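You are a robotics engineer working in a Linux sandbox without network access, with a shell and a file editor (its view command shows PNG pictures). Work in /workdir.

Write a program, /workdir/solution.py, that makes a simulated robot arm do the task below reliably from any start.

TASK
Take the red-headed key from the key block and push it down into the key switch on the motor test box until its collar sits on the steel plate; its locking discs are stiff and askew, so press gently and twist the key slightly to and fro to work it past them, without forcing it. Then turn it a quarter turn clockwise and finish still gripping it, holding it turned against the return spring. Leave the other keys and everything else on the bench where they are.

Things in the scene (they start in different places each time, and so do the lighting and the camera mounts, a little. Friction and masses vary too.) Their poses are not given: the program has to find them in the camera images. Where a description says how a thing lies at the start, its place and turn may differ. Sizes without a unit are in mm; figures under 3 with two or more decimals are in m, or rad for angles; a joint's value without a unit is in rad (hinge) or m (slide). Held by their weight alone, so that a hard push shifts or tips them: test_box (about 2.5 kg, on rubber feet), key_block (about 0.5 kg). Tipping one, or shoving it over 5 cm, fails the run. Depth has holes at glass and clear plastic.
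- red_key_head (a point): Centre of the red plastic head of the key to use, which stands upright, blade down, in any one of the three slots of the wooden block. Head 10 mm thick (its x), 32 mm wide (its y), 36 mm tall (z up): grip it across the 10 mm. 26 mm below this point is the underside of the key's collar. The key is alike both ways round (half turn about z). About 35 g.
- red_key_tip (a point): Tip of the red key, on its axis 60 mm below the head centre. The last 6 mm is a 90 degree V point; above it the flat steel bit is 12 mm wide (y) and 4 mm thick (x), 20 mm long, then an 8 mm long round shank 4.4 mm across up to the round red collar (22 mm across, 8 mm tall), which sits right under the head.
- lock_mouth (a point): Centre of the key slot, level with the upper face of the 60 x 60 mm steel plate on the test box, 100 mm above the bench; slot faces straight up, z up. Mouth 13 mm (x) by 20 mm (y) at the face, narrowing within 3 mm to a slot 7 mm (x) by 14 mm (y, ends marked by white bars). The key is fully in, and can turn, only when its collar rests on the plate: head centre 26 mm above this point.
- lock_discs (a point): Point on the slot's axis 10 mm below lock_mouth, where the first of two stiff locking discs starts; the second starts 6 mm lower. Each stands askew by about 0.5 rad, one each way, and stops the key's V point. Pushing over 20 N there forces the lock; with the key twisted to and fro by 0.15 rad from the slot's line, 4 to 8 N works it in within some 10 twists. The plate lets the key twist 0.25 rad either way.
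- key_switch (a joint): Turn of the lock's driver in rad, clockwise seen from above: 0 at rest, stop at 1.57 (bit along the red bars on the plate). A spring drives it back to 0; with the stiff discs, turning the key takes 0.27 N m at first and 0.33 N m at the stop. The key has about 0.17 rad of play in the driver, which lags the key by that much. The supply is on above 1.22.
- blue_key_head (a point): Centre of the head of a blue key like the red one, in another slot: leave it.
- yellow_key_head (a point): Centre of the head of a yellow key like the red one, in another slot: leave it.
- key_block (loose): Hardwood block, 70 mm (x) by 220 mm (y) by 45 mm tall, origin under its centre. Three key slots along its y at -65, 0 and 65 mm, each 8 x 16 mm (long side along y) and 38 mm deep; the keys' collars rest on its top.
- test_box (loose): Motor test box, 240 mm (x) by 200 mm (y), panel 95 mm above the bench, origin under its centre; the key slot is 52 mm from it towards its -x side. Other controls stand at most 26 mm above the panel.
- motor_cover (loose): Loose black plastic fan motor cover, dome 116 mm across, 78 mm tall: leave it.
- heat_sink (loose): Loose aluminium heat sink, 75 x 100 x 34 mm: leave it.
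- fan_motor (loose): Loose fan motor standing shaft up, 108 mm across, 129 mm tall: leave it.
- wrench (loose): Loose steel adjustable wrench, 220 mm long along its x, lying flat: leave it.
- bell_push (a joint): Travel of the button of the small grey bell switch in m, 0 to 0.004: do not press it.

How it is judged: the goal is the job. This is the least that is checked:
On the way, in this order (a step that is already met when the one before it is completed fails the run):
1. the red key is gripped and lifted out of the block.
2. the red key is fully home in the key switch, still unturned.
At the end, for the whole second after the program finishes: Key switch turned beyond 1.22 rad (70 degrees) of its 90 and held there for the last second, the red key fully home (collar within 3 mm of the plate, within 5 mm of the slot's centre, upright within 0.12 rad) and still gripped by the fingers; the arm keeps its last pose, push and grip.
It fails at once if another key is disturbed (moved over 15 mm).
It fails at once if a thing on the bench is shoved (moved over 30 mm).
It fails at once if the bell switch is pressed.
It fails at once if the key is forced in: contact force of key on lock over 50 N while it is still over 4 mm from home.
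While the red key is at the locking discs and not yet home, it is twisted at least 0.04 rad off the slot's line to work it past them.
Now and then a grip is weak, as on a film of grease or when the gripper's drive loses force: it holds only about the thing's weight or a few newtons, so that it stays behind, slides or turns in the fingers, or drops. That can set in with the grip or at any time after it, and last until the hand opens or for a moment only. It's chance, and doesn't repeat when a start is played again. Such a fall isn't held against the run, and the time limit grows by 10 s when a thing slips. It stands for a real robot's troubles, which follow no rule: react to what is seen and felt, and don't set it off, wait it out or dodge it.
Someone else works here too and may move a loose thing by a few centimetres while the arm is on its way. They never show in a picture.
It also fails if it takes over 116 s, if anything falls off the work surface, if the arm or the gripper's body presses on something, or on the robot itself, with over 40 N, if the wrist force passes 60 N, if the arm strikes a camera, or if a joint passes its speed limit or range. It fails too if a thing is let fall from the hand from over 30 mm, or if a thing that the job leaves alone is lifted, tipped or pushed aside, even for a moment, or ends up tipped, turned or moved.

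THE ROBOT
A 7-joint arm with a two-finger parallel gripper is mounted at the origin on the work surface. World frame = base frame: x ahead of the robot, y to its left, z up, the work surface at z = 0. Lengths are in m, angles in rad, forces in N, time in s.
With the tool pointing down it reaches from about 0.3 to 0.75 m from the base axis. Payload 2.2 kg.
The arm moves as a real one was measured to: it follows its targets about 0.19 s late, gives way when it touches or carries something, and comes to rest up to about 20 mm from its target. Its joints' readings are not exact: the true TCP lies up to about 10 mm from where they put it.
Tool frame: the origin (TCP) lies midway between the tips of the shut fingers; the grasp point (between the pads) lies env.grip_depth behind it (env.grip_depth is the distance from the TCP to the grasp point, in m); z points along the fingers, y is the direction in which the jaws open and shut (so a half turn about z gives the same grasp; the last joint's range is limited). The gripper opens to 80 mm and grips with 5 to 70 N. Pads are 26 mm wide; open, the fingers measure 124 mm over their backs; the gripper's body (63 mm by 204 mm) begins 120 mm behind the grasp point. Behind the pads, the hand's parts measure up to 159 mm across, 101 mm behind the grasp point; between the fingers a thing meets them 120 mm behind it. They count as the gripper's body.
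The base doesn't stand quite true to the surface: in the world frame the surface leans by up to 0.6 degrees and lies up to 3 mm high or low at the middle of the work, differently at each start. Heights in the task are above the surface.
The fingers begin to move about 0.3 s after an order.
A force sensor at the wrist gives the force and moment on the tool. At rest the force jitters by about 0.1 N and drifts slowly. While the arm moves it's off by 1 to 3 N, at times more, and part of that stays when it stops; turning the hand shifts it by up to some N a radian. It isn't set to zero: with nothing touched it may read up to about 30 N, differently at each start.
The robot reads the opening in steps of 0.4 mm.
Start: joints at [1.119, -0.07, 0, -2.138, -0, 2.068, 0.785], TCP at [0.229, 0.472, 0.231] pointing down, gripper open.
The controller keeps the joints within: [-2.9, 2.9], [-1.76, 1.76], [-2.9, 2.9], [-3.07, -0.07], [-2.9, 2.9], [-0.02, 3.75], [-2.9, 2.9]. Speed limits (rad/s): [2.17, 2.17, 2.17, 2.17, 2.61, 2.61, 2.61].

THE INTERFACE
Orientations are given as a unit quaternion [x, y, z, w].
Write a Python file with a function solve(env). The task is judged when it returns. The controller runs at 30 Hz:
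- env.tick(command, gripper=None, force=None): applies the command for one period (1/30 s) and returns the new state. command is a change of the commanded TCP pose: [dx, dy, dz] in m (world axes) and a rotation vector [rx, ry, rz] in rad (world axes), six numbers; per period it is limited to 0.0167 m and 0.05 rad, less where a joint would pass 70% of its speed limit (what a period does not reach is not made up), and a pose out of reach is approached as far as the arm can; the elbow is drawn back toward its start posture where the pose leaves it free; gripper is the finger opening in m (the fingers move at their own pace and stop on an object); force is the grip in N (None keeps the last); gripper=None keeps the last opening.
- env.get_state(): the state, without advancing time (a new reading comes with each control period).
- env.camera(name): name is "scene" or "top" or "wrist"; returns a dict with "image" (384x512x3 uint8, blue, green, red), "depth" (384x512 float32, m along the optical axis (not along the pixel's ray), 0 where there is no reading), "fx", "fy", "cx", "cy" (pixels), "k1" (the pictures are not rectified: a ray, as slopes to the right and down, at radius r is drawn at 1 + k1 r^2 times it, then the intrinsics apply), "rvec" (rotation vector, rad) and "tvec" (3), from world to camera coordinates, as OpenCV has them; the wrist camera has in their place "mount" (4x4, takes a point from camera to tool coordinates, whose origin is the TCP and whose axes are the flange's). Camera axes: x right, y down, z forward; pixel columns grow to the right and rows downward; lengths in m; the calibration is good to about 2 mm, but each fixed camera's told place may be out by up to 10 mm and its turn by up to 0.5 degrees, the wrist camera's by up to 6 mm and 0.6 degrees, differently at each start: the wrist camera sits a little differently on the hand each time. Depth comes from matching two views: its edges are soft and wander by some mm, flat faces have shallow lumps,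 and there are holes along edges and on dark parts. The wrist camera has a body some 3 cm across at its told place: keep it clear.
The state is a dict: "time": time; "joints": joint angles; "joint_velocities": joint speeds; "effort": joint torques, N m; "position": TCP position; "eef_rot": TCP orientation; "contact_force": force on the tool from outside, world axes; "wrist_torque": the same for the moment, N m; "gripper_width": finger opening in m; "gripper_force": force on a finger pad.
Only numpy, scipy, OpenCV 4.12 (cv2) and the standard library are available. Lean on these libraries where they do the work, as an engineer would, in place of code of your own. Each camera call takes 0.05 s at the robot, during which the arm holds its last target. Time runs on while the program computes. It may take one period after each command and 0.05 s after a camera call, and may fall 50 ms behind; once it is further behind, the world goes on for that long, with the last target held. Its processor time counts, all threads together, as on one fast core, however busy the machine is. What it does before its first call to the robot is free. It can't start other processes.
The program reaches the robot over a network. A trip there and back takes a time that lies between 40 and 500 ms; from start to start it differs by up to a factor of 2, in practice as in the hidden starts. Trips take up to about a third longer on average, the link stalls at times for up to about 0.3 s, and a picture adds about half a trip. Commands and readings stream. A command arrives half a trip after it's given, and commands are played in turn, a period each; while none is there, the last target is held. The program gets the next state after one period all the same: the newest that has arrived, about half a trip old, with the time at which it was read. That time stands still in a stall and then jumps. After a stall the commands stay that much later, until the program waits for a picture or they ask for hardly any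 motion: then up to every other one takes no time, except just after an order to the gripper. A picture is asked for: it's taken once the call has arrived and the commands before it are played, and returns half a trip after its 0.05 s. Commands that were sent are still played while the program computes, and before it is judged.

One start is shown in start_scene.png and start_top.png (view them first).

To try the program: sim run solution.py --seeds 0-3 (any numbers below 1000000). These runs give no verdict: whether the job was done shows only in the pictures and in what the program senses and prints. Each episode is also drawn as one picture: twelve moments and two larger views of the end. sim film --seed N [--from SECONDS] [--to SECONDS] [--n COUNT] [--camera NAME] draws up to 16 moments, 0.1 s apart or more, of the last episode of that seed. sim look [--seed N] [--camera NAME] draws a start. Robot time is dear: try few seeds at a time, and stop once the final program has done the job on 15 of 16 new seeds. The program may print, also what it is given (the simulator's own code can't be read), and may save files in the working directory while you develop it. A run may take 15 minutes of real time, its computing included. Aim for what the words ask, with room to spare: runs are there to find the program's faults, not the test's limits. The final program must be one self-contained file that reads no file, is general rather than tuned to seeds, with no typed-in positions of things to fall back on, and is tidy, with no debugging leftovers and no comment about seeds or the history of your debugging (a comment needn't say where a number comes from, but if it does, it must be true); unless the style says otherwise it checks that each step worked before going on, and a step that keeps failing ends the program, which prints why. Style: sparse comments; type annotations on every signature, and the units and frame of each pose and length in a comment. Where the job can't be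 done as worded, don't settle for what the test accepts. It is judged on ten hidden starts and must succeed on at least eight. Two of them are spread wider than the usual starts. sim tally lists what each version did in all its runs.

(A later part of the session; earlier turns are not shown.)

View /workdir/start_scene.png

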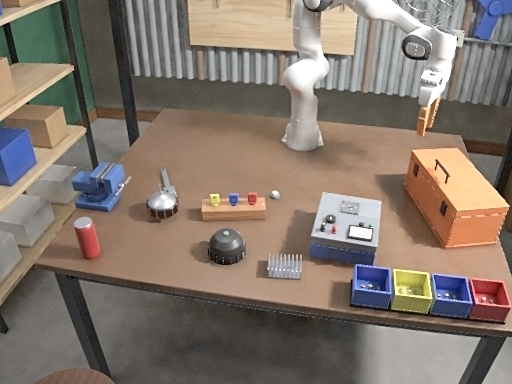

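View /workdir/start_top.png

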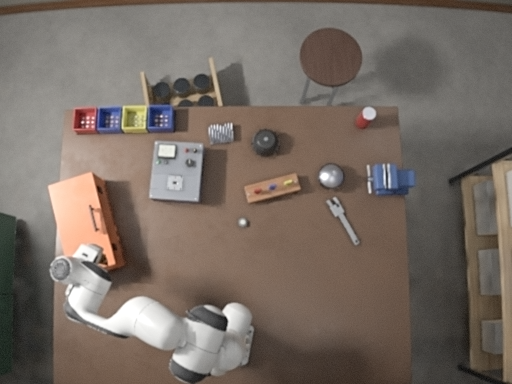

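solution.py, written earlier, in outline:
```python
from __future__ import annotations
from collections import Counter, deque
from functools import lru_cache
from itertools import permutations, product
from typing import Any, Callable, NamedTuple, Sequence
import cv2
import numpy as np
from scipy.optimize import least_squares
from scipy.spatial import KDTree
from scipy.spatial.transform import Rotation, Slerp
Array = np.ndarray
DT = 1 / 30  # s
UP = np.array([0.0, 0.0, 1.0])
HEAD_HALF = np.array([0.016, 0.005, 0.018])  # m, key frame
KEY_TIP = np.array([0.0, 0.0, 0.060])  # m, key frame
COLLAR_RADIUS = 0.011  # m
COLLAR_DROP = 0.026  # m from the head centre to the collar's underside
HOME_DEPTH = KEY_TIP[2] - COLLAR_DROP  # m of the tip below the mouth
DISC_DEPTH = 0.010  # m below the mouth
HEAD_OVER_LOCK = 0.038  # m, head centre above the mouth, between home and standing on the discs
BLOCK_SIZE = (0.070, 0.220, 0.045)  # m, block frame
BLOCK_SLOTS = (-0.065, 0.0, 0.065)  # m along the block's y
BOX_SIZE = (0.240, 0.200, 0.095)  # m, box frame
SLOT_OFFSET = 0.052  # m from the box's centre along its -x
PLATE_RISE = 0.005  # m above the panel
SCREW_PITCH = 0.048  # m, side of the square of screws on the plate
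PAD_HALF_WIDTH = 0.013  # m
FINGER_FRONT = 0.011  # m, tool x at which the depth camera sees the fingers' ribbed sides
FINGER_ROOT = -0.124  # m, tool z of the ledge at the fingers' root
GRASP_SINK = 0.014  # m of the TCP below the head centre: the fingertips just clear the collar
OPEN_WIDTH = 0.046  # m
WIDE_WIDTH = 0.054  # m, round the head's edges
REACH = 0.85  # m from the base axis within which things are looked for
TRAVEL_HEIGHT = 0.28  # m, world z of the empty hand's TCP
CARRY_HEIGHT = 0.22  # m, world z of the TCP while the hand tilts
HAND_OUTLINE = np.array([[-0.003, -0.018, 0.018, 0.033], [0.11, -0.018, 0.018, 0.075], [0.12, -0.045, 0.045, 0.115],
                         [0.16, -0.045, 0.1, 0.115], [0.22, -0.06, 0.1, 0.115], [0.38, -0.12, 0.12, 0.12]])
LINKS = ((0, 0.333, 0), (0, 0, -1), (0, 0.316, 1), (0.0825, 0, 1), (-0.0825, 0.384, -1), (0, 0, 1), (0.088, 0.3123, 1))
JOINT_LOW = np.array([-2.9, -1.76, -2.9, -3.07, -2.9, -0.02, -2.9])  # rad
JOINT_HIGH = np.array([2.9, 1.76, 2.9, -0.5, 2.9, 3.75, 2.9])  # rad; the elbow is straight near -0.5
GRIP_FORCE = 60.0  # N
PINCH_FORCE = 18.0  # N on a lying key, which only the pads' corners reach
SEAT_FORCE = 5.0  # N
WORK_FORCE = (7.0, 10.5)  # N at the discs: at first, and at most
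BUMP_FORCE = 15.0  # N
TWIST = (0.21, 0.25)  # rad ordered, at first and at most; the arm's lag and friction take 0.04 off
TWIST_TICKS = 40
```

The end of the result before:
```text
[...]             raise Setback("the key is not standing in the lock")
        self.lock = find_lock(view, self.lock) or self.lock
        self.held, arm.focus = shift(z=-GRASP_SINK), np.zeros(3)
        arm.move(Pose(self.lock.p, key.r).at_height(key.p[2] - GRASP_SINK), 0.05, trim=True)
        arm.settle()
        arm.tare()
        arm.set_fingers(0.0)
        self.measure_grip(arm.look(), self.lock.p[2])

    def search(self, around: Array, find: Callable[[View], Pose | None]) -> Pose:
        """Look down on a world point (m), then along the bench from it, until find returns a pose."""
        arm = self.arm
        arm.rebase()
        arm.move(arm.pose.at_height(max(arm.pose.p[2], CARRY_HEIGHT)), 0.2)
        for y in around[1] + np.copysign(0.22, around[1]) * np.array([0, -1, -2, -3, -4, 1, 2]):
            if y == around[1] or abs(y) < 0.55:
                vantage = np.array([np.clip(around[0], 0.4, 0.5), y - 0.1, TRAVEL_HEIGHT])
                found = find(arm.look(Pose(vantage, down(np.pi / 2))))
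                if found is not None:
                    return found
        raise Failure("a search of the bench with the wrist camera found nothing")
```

```bash
cd /workdir; cat ver.py; grep -h -e '^seed.*ran' -e END b1.txt b2.txt | cut -c1-60
cat > sh1.py <<'E'
import pickle,re,sys,numpy as np,cv2
from solution import *
np.set_printoptions(precision=1,suppress=True,linewidth=200)
txt=''.join(open(f).read() for f in sys.argv[1:])
for seed,name in re.findall(r'seed (\d+): ran.*?(logs/r_\d+\.pkl)',txt,re.S):
    log,pics,msgs=pickle.load(open(name,'rb'))
    t=np.array([s['time'] for s in log]); F=np.array([s['contact_force'] for s in log]); P=np.array([s['position'] for s in log])
    i=[k for k,s in enumerate(log) if s['g']==0.0][0]
    R=Rotation.from_quat(log[i]['eef_rot'])
    print('seed',seed,'grip at',t[i].round(1))
    for k in range(i,i+130,6):
        print('   %.1f'%(t[k]-t[i]),'dP',R.inv().apply(P[k]-P[i])*1e3,'dF',R.inv().apply(F[k-1:k+2].mean(0)-F[i-5:i].mean(0)),'rot',(R.inv()*Rotation.from_quat(log[k]['eef_rot'])).as_rotvec()*1e3,'w %.1f'%(log[k]['gripper_width']*1e3))
E
python3 sh1.py b2.txt
```

```text
from off import *
import sys,re
txt=open(sys.argv[1]).read()
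for seed,f in re.findall(r'seed (\d+): .*?logs/r_(\d+)',txt,re.S):
    l,p,m=pickle.load(open('logs/r_%s.pkl'%f,'rb'));G=lambda k:np.array([s[k] for s in l]);t=G('time');z=G('position')[:,2];F=G('contact_force')
    try:
        t0=[x[0] for x in m if x[1][0]=='enter_lock'][-1];t1=[x[0] for x in m if x[1][0]=='work_home'][-1]
    except IndexError: print(seed,'never home');continue
    F=F-F[(t>t0-3)&(t<t0-2)].mean(0);k=(t>t0)&(t<t1);zh=z[k][-1];g=G('gripper_force');weak=t[1:][(g[:-1]>40)&(g[1:]<40)]
    M=Rotation.from_quat(G('eef_rot')).as_matrix();yaw=np.unwrap(np.arctan2(M[:,1,0],M[:,0,0]));a=yaw[k][0]-yaw;u=t>t1
    load=np.linalg.lstsq(np.c_[np.interp(a[u],[0,.2,.48],[0,.2,1]),np.vander(a[u],4)],G('wrist_torque')[u,2],rcond=None)[0][0]
    j=Job(E(p));c=p[-1];v=View(c,pose(c)@j.arm.mount);L=find_lock(v,Pose(np.r_[pose(c).p[:2],.1],j.lock.r));h=find_held_key(v,pose(c),shift(z=-.014),L.p[2]);K=L.inv()@pose(c)@h
    print(seed,'t %.0f discF %.1f twist %.2f..%.2f for %.0fs | collar'%(t[-1],F[k&(z>zh+.003),2].max(),a[k].min(),a[k].max(),t1-t0),K.apply(.026*UP)*1e3,'tilt %.3f turn %.2f load %.2f'%(np.arccos(K.r.apply(UP)[2]),yaw_of(K),load),'force lost',weak.round(1))
seed 200: ran (62.09 s, 0.93 s of it while the program compu
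    logs/r_133289.pkl END dF [ 1.7 -0.9  4.4] dT [-0.29  0.1
seed 201: ran (42.88 s, 0.88 s of it while the program compu
    logs/r_559450.pkl END dF [-1.3 -0.1  5.9] dT [-0.11  0.6
seed 202: ran (43.17 s, 0.89 s of it while the program compu
    logs/r_275459.pkl END dF [-2.   0.3  5.7] dT [-0.06  0.7
seed 203: ran (42.32 s, 0.93 s of it while the program compu
    logs/r_181074.pkl END dF [-0.4 -1.2  5.2] dT [-0.7   0. 
seed 204: ran (42.68 s, 0.85 s of it while the program compu
    logs/r_378775.pkl END dF [1.5 0.3 4.4] dT [ 0.02 -0.5   
seed 205: ran (39.08 s, 0.84 s of it while the program compu
    logs/r_678777.pkl END dF [-0.3  0.5  6.1] dT [-0.07  0.1
seed 206: ran (44.03 s, 0.83 s of it while the program compu
    logs/r_828160.pkl END dF [-3.3 -1.3  7.4] dT [-0.72  0.9
seed 207: ran (40.93 s, 0.88 s of it while the program compu
    logs/r_685443.pkl END dF [-2.  -0.5  5.5] dT [-0.22  0.4
seed 208: ran (42.56 s, 0.83 s of it while the program compu
    logs/r_232382.pkl END dF [-0.6  1.6  6.3] dT [0.48 0.3  
seed 209: ran (41.56 s, 0.88 s of it while the program compu
    logs/r_031160.pkl END dF [0.7 0.3 6.2] dT [0.15 0.79 0.2
seed 210: ran (46.33 s, 0.88 s of it while the program compu
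    logs/r_700706.pkl END dF [-1.9 -1.2  7.4] dT [-0.4   0.4
seed 211: ran (42.28 s, 0.82 s of it while the program compu
    logs/r_901830.pkl END dF [ 0.6 -0.4  5. ] dT [-0.05 -0.2
seed 208 grip at 10.5
   0.0 dP [0. 0. 0.] dF [ 0. -0. -0.] rot [0. 0. 0.] w 46.1
   0.2 dP [-0.1 -0.2  0.5] dF [ 0.2  0.  -0.1] rot [-0.1  0.1  0. ] w 46.1
   0.4 dP [-0.2 -0.3  1.1] dF [0.2 0.1 0.2] rot [0.  0.1 0.1] w 46.1
   0.5 dP [-0.2 -0.3  1.3] dF [ 0.2 -0.   0. ] rot [0.1 0.2 0. ] w 46.1
   0.8 dP [-0.2 -0.3  1.3] dF [ 0.2 -0.1  0. ] rot [0.1 0.3 0. ] w 40.5
   1.0 dP [-0.1 -0.3  1.4] dF [0.2 0.  0. ] rot [0.2 0.4 0.1] w 20.5
   1.2 dP [-0.1 -0.2  1.3] dF [ 0.1 -0.2 -0.9] rot [0.  0.6 0.1] w 7.8
   1.4 dP [-0.1 -0.2  1.3] dF [ 0.  -0.3 -0.9] rot [0.1 0.7 0.2] w 7.8
   1.6 dP [-0.1 -0.2  1.3] dF [ 0.1 -0.3 -1. ] rot [0.1 0.8 0.2] w 7.8
   1.8 dP [-0.1 -0.2  1.3] dF [-0.1 -0.3 -1.1] rot [0.1 0.9 0.3] w 7.8
   2.0 dP [-0.1 -0.2  1.3] dF [-0.1 -0.2 -1.1] rot [0.2 0.9 0.3] w 7.8
   2.2 dP [ 0.6  1.  -1.1] dF [0.3 0.2 1. ] rot [-4.3  3.5  0.2] w 7.8
   2.4 dP [ 1.3  2.4 -7.6] dF [-0.5 -1.   0.7] rot [-10.3   7.3   0.7] w 7.8
   2.6 dP [  1.3   2.5 -10.7] dF [-0.6 -1.1  0.6] rot [-11.6   8.4   1.1] w 7.8
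   3.2 dP [  1.3   2.5 -10.7] dF [-0.4 -0.9  0.5] rot [-11.6   8.5   1.1] w 7.8
   3.4 dP [  1.3   2.5 -10.7] dF [-0.4 -0.9  0.6] rot [-11.6   8.5   1.1] w 7.8
   3.7 dP [  1.2   2.5 -11. ] dF [-0.1 -0.4  1. ] rot [-11.6   8.5   1.2] w 7.8
   3.8 dP [  1.1   2.8 -23.3] dF [-0.4 -0.3  1.9] rot [-7.7  7.8  2.3] w 7.8
   4.0 dP [  3.2   5.  -57.3] dF [ 0.6 -0.   0. ] rot [-7.4 10.6  1.4] w 7.8
   4.2 dP [   4.9    5.7 -100.1] dF [0.3 0.8 0.4] rot [-10.8  15.4  -0.5] w 7.8
   4.4 dP [   4.8    4.9 -137.5] dF [ 0.2 -0.2 -0.3] rot [-15.6  20.3  -1.1] w 7.8
   4.6 dP [   4.2    4.9 -148.2] dF [ 0.9 -0.3 -0.2] rot [-18.8  22.5  -0.1] w 7.8
seed 209 grip at 11.2
   0.0 dP [0. 0. 0.] dF [-0.   0.1  0. ] rot [0. 0. 0.] w 46.1
   0.2 dP [-0.1 -0.3  0.6] dF [ 0. -0. -0.] rot [-0.  0.  0.] w 46.1
   0.4 dP [-0.2 -0.4  0.9] dF [-0.2  0.1  0.1] rot [-0.  0.  0.] w 46.1
   0.6 dP [-0.2 -0.4  0.9] dF [-0.2  0.2  0.1] rot [-0.  0. -0.] w 41.3
   0.8 dP [-0.2 -0.4  0.9] dF [-0.2  0.1 -0. ] rot [-0.  0.  0.] w 19.3
   1.0 dP [-0.2 -0.4  0.9] dF [-0.4  0.  -0.5] rot [-0.3  0.1  0. ] w 7.8
   1.2 dP [-0.2 -0.3  0.9] dF [-0.3 -0.1 -0.5] rot [-0.3  0.1  0. ] w 7.8
   1.4 dP [-0.1 -0.4  1. ] dF [-0.3 -0.  -0.7] rot [-0.3  0.1  0. ] w 7.8
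   1.6 dP [-0.1 -0.3  0.9] dF [-0.3  0.1 -0.1] rot [-0.4  0.1 -0.1] w 7.8
   1.8 dP [ 0.6  0.9 -2. ] dF [-0.2  0.3  0.3] rot [-4.6  2.1 -0.4] w 7.8
   2.0 dP [  2.    4.  -10.4] dF [-0.4 -1.   0.4] rot [-16.    7.6  -0.4] w 7.8
   2.2 dP [  2.2   4.4 -12. ] dF [-0.6 -0.8  0.7] rot [-17.6   8.5  -0.4] w 7.8
   2.7 dP [  2.2   4.3 -12. ] dF [-0.5 -0.7  0.6] rot [-17.6   8.5  -0.4] w 7.8
   3.0 dP [  2.2   4.3 -12. ] dF [-0.6 -0.7  0.7] rot [-17.6   8.5  -0.4] w 7.8
   3.2 dP [  2.3   4.4 -17. ] dF [-0.2 -0.3  0.9] rot [-17.6   8.3  -1. ] w 7.8
   3.3 dP [  2.5   4.6 -31. ] dF [ 0.3 -0.3  0.4] rot [-17.8   9.   -0.9] w 7.8
   3.6 dP [  4.2   5.  -59.9] dF [ 0.5 -0.2  0.9] rot [-17.2  11.1  -1.8] w 7.8
   3.7 dP [  5.3   5.7 -96.2] dF [-0.3  0.3  0.8] rot [-17.4  13.2  -2.2] w 7.8
   4.0 dP [   5.6    5.1 -137.6] dF [ 0.  -0.1 -0.1] rot [-20.8  17.   -2.4] w 7.8
   4.2 dP [   3.9    5.6 -149.2] dF [ 0.6 -0.3  0.6] rot [-23.   17.3  -0.6] w 7.8
   4.4 dP [ -14.6   13.2 -149. ] dF [ 0.5 -0.9  0.1] rot [-21.7  13.4 -14.7] w 7.8
   4.5 dP [ -55.    28.9 -149.1] dF [ 0.6 -0.9  1.1] rot [-21.3   8.2 -56.8] w 7.8
seed 210 grip at 12.2
   0.0 dP [0. 0. 0.] dF [-0.1 -0.1 -0.1] rot [0. 0. 0.] w 46.1
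   0.1 dP [-0.1 -0.   0.3] dF [-0.1 -0.1 -0. ] rot [-0.1  0.   0.3] w 46.1
   0.4 dP [-0.3 -0.1  1.1] dF [-0.1  0.1 -0.3] rot [-0.3  0.2  0.8] w 46.1
   0.6 dP [-0.3 -0.1  1.4] dF [ 0.  -0.1 -0.4] rot [-0.3  0.4  0.9] w 46.1
   0.8 dP [-0.3 -0.1  1.5] dF [-0.   0.  -0.3] rot [-0.5  0.6  1. ] w 35.3
   1.0 dP [-0.2 -0.   1.5] dF [-0.2  0.1 -0.6] rot [-0.8  0.7  1. ] w 11.9
   1.2 dP [-0.3  0.3  1.5] dF [-0.1  0.1 -0.6] rot [-1.5  0.4  0.8] w 7.8
   1.4 dP [-0.3  0.3  1.5] dF [ 0.   0.  -0.8] rot [-1.6  0.6  0.9] w 7.8
   1.6 dP [-0.3  0.3  1.5] dF [ 0.1 -0.  -1.1] rot [-1.8  0.7  1. ] w 7.8
   1.8 dP [-0.3  0.3  1.5] dF [ 0.2 -0.1 -1.3] rot [-1.9  0.9  1.2] w 7.8
   2.0 dP [-1.   1.1  0.5] dF [-0.2  0.   0.6] rot [-3.8 -0.7  1.1] w 7.8
   2.2 dP [-3.3  3.9 -6.3] dF [ 0.2 -0.4  0.8] rot [-12.4  -7.6   1. ] w 7.8
   2.4 dP [ -3.4   4.2 -10.9] dF [ 0.  -0.7  0.6] rot [-14.8  -8.7   1.3] w 7.8
   3.2 dP [ -3.4   4.2 -11.5] dF [ 0.1 -0.6  0.3] rot [-15.3  -8.8   1.5] w 7.8
   3.3 dP [ -3.4   4.2 -11.5] dF [ 0.1 -0.6  0.3] rot [-15.4  -8.8   1.5] w 7.8
   3.6 dP [ -3.4   4.2 -11.5] dF [ 0.1 -0.5  0.4] rot [-15.3  -8.7   1.5] w 7.8
   3.8 dP [ -3.3   4.3 -16.9] dF [-0.7 -0.4  1.5] rot [-14.1  -6.4   1.7] w 7.8
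   3.9 dP [ -3.8   4.8 -33.4] dF [-0.5 -0.2  1.6] rot [-12.9  -2.2   2.6] w 7.8
   4.1 dP [ -4.6   8.4 -75.1] dF [0.1 0.  0.8] rot [-18.4  -1.    2.9] w 7.8
   4.4 dP [  -4.1    9.7 -120.6] dF [-0.4 -0.1 -0.4] rot [-25.1  -1.6   3.3] w 7.8
   4.6 dP [  -3.6    9.6 -146. ] dF [-0.6 -0.3 -1. ] rot [-30.5  -4.1   3.6] w 7.8
   4.8 dP [   0.8   12.  -148.7] dF [-1.1 -0.4 -0. ] rot [-27.7  -3.6  10.8] w 7.8
seed 211 grip at 11.0
   0.0 dP [0. 0. 0.] dF [ 0.1 -0.1  0.1] rot [0. 0. 0.] w 46.1
   0.2 dP [0.2 0.  0.1] dF [ 0.  -0.1  0. ] rot [0.1 1.2 0.1] w 46.1
   0.4 dP [ 0.4 -0.   0.2] dF [-0.1 -0.3  0.2] rot [0.4 2.3 0.3] w 46.1
   0.6 dP [ 0.5 -0.   0.2] dF [-0.  -0.2  0.2] rot [0.6 2.9 0.4] w 46.1
   0.8 dP [ 0.7 -0.1  0.2] dF [-0.2 -0.2  0.3] rot [0.9 3.7 0.5] w 43.2
   0.9 dP [ 0.9 -0.1  0.2] dF [-0.1 -0.1  0.3] rot [1.1 4.4 0.6] w 27.2
   1.2 dP [ 1.1 -0.1  0.2] dF [-0.  -0.2 -0.8] rot [1.1 5.5 0.8] w 7.8
   1.4 dP [ 1.1 -0.   0.2] dF [-0.1 -0.2 -0.6] rot [1.2 6.2 1.1] w 7.8
   1.6 dP [ 1.1 -0.   0.2] dF [-0.3 -0.1 -0.7] rot [1.3 6.7 1.3] w 7.8
   1.8 dP [ 1.2 -0.   0.2] dF [-0.3 -0.1 -0.7] rot [1.4 7.4 1.4] w 7.8
   2.0 dP [1.4 0.  0.2] dF [-0.2 -0.2 -0.2] rot [1.5 8.1 1.5] w 7.8
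   2.2 dP [ 2.5  1.8 -1.6] dF [-0.5 -0.4  0.5] rot [-2.1 10.1  1. ] w 7.8
   2.4 dP [ 3.6  5.1 -8.7] dF [-0.4 -0.6  0.6] rot [-12.3  14.6   1.3] w 7.8
   2.6 dP [  4.    5.7 -13.2] dF [-0.7 -0.7 -0.1] rot [-15.4  16.5   1.4] w 7.8
   3.4 dP [  3.9   5.7 -13.3] dF [-0.7 -0.5  0. ] rot [-15.   17.8   2. ] w 7.8
   3.6 dP [  3.9   5.7 -13.3] dF [-0.7 -0.5  0. ] rot [-15.   17.8   2.1] w 7.8
   3.8 dP [  3.9   5.7 -13.3] dF [-0.7 -0.5  0.1] rot [-15.   17.8   2. ] w 7.8
   4.0 dP [  4.    5.8 -16.9] dF [-0.9 -0.3  1.1] rot [-14.   17.3   1.3] w 7.8
   4.2 dP [  5.    6.7 -41.5] dF [-0.4 -0.9  1.7] rot [-11.1  17.9  -0.8] w 7.8
   4.4 dP [  8.2   8.2 -87.1] dF [ 0.2 -0.  -0.8] rot [-14.8  23.8  -4.2] w 7.8
   4.6 dP [   8.7    7.3 -127.9] dF [-0.2  0.1 -1.1] rot [-17.3  27.5  -6.3] w 7.8
   4.8 dP [   8.7    6.7 -149.1] dF [-0.1 -0.1 -0.7] rot [-19.9  29.3  -6.6] w 7.8
```

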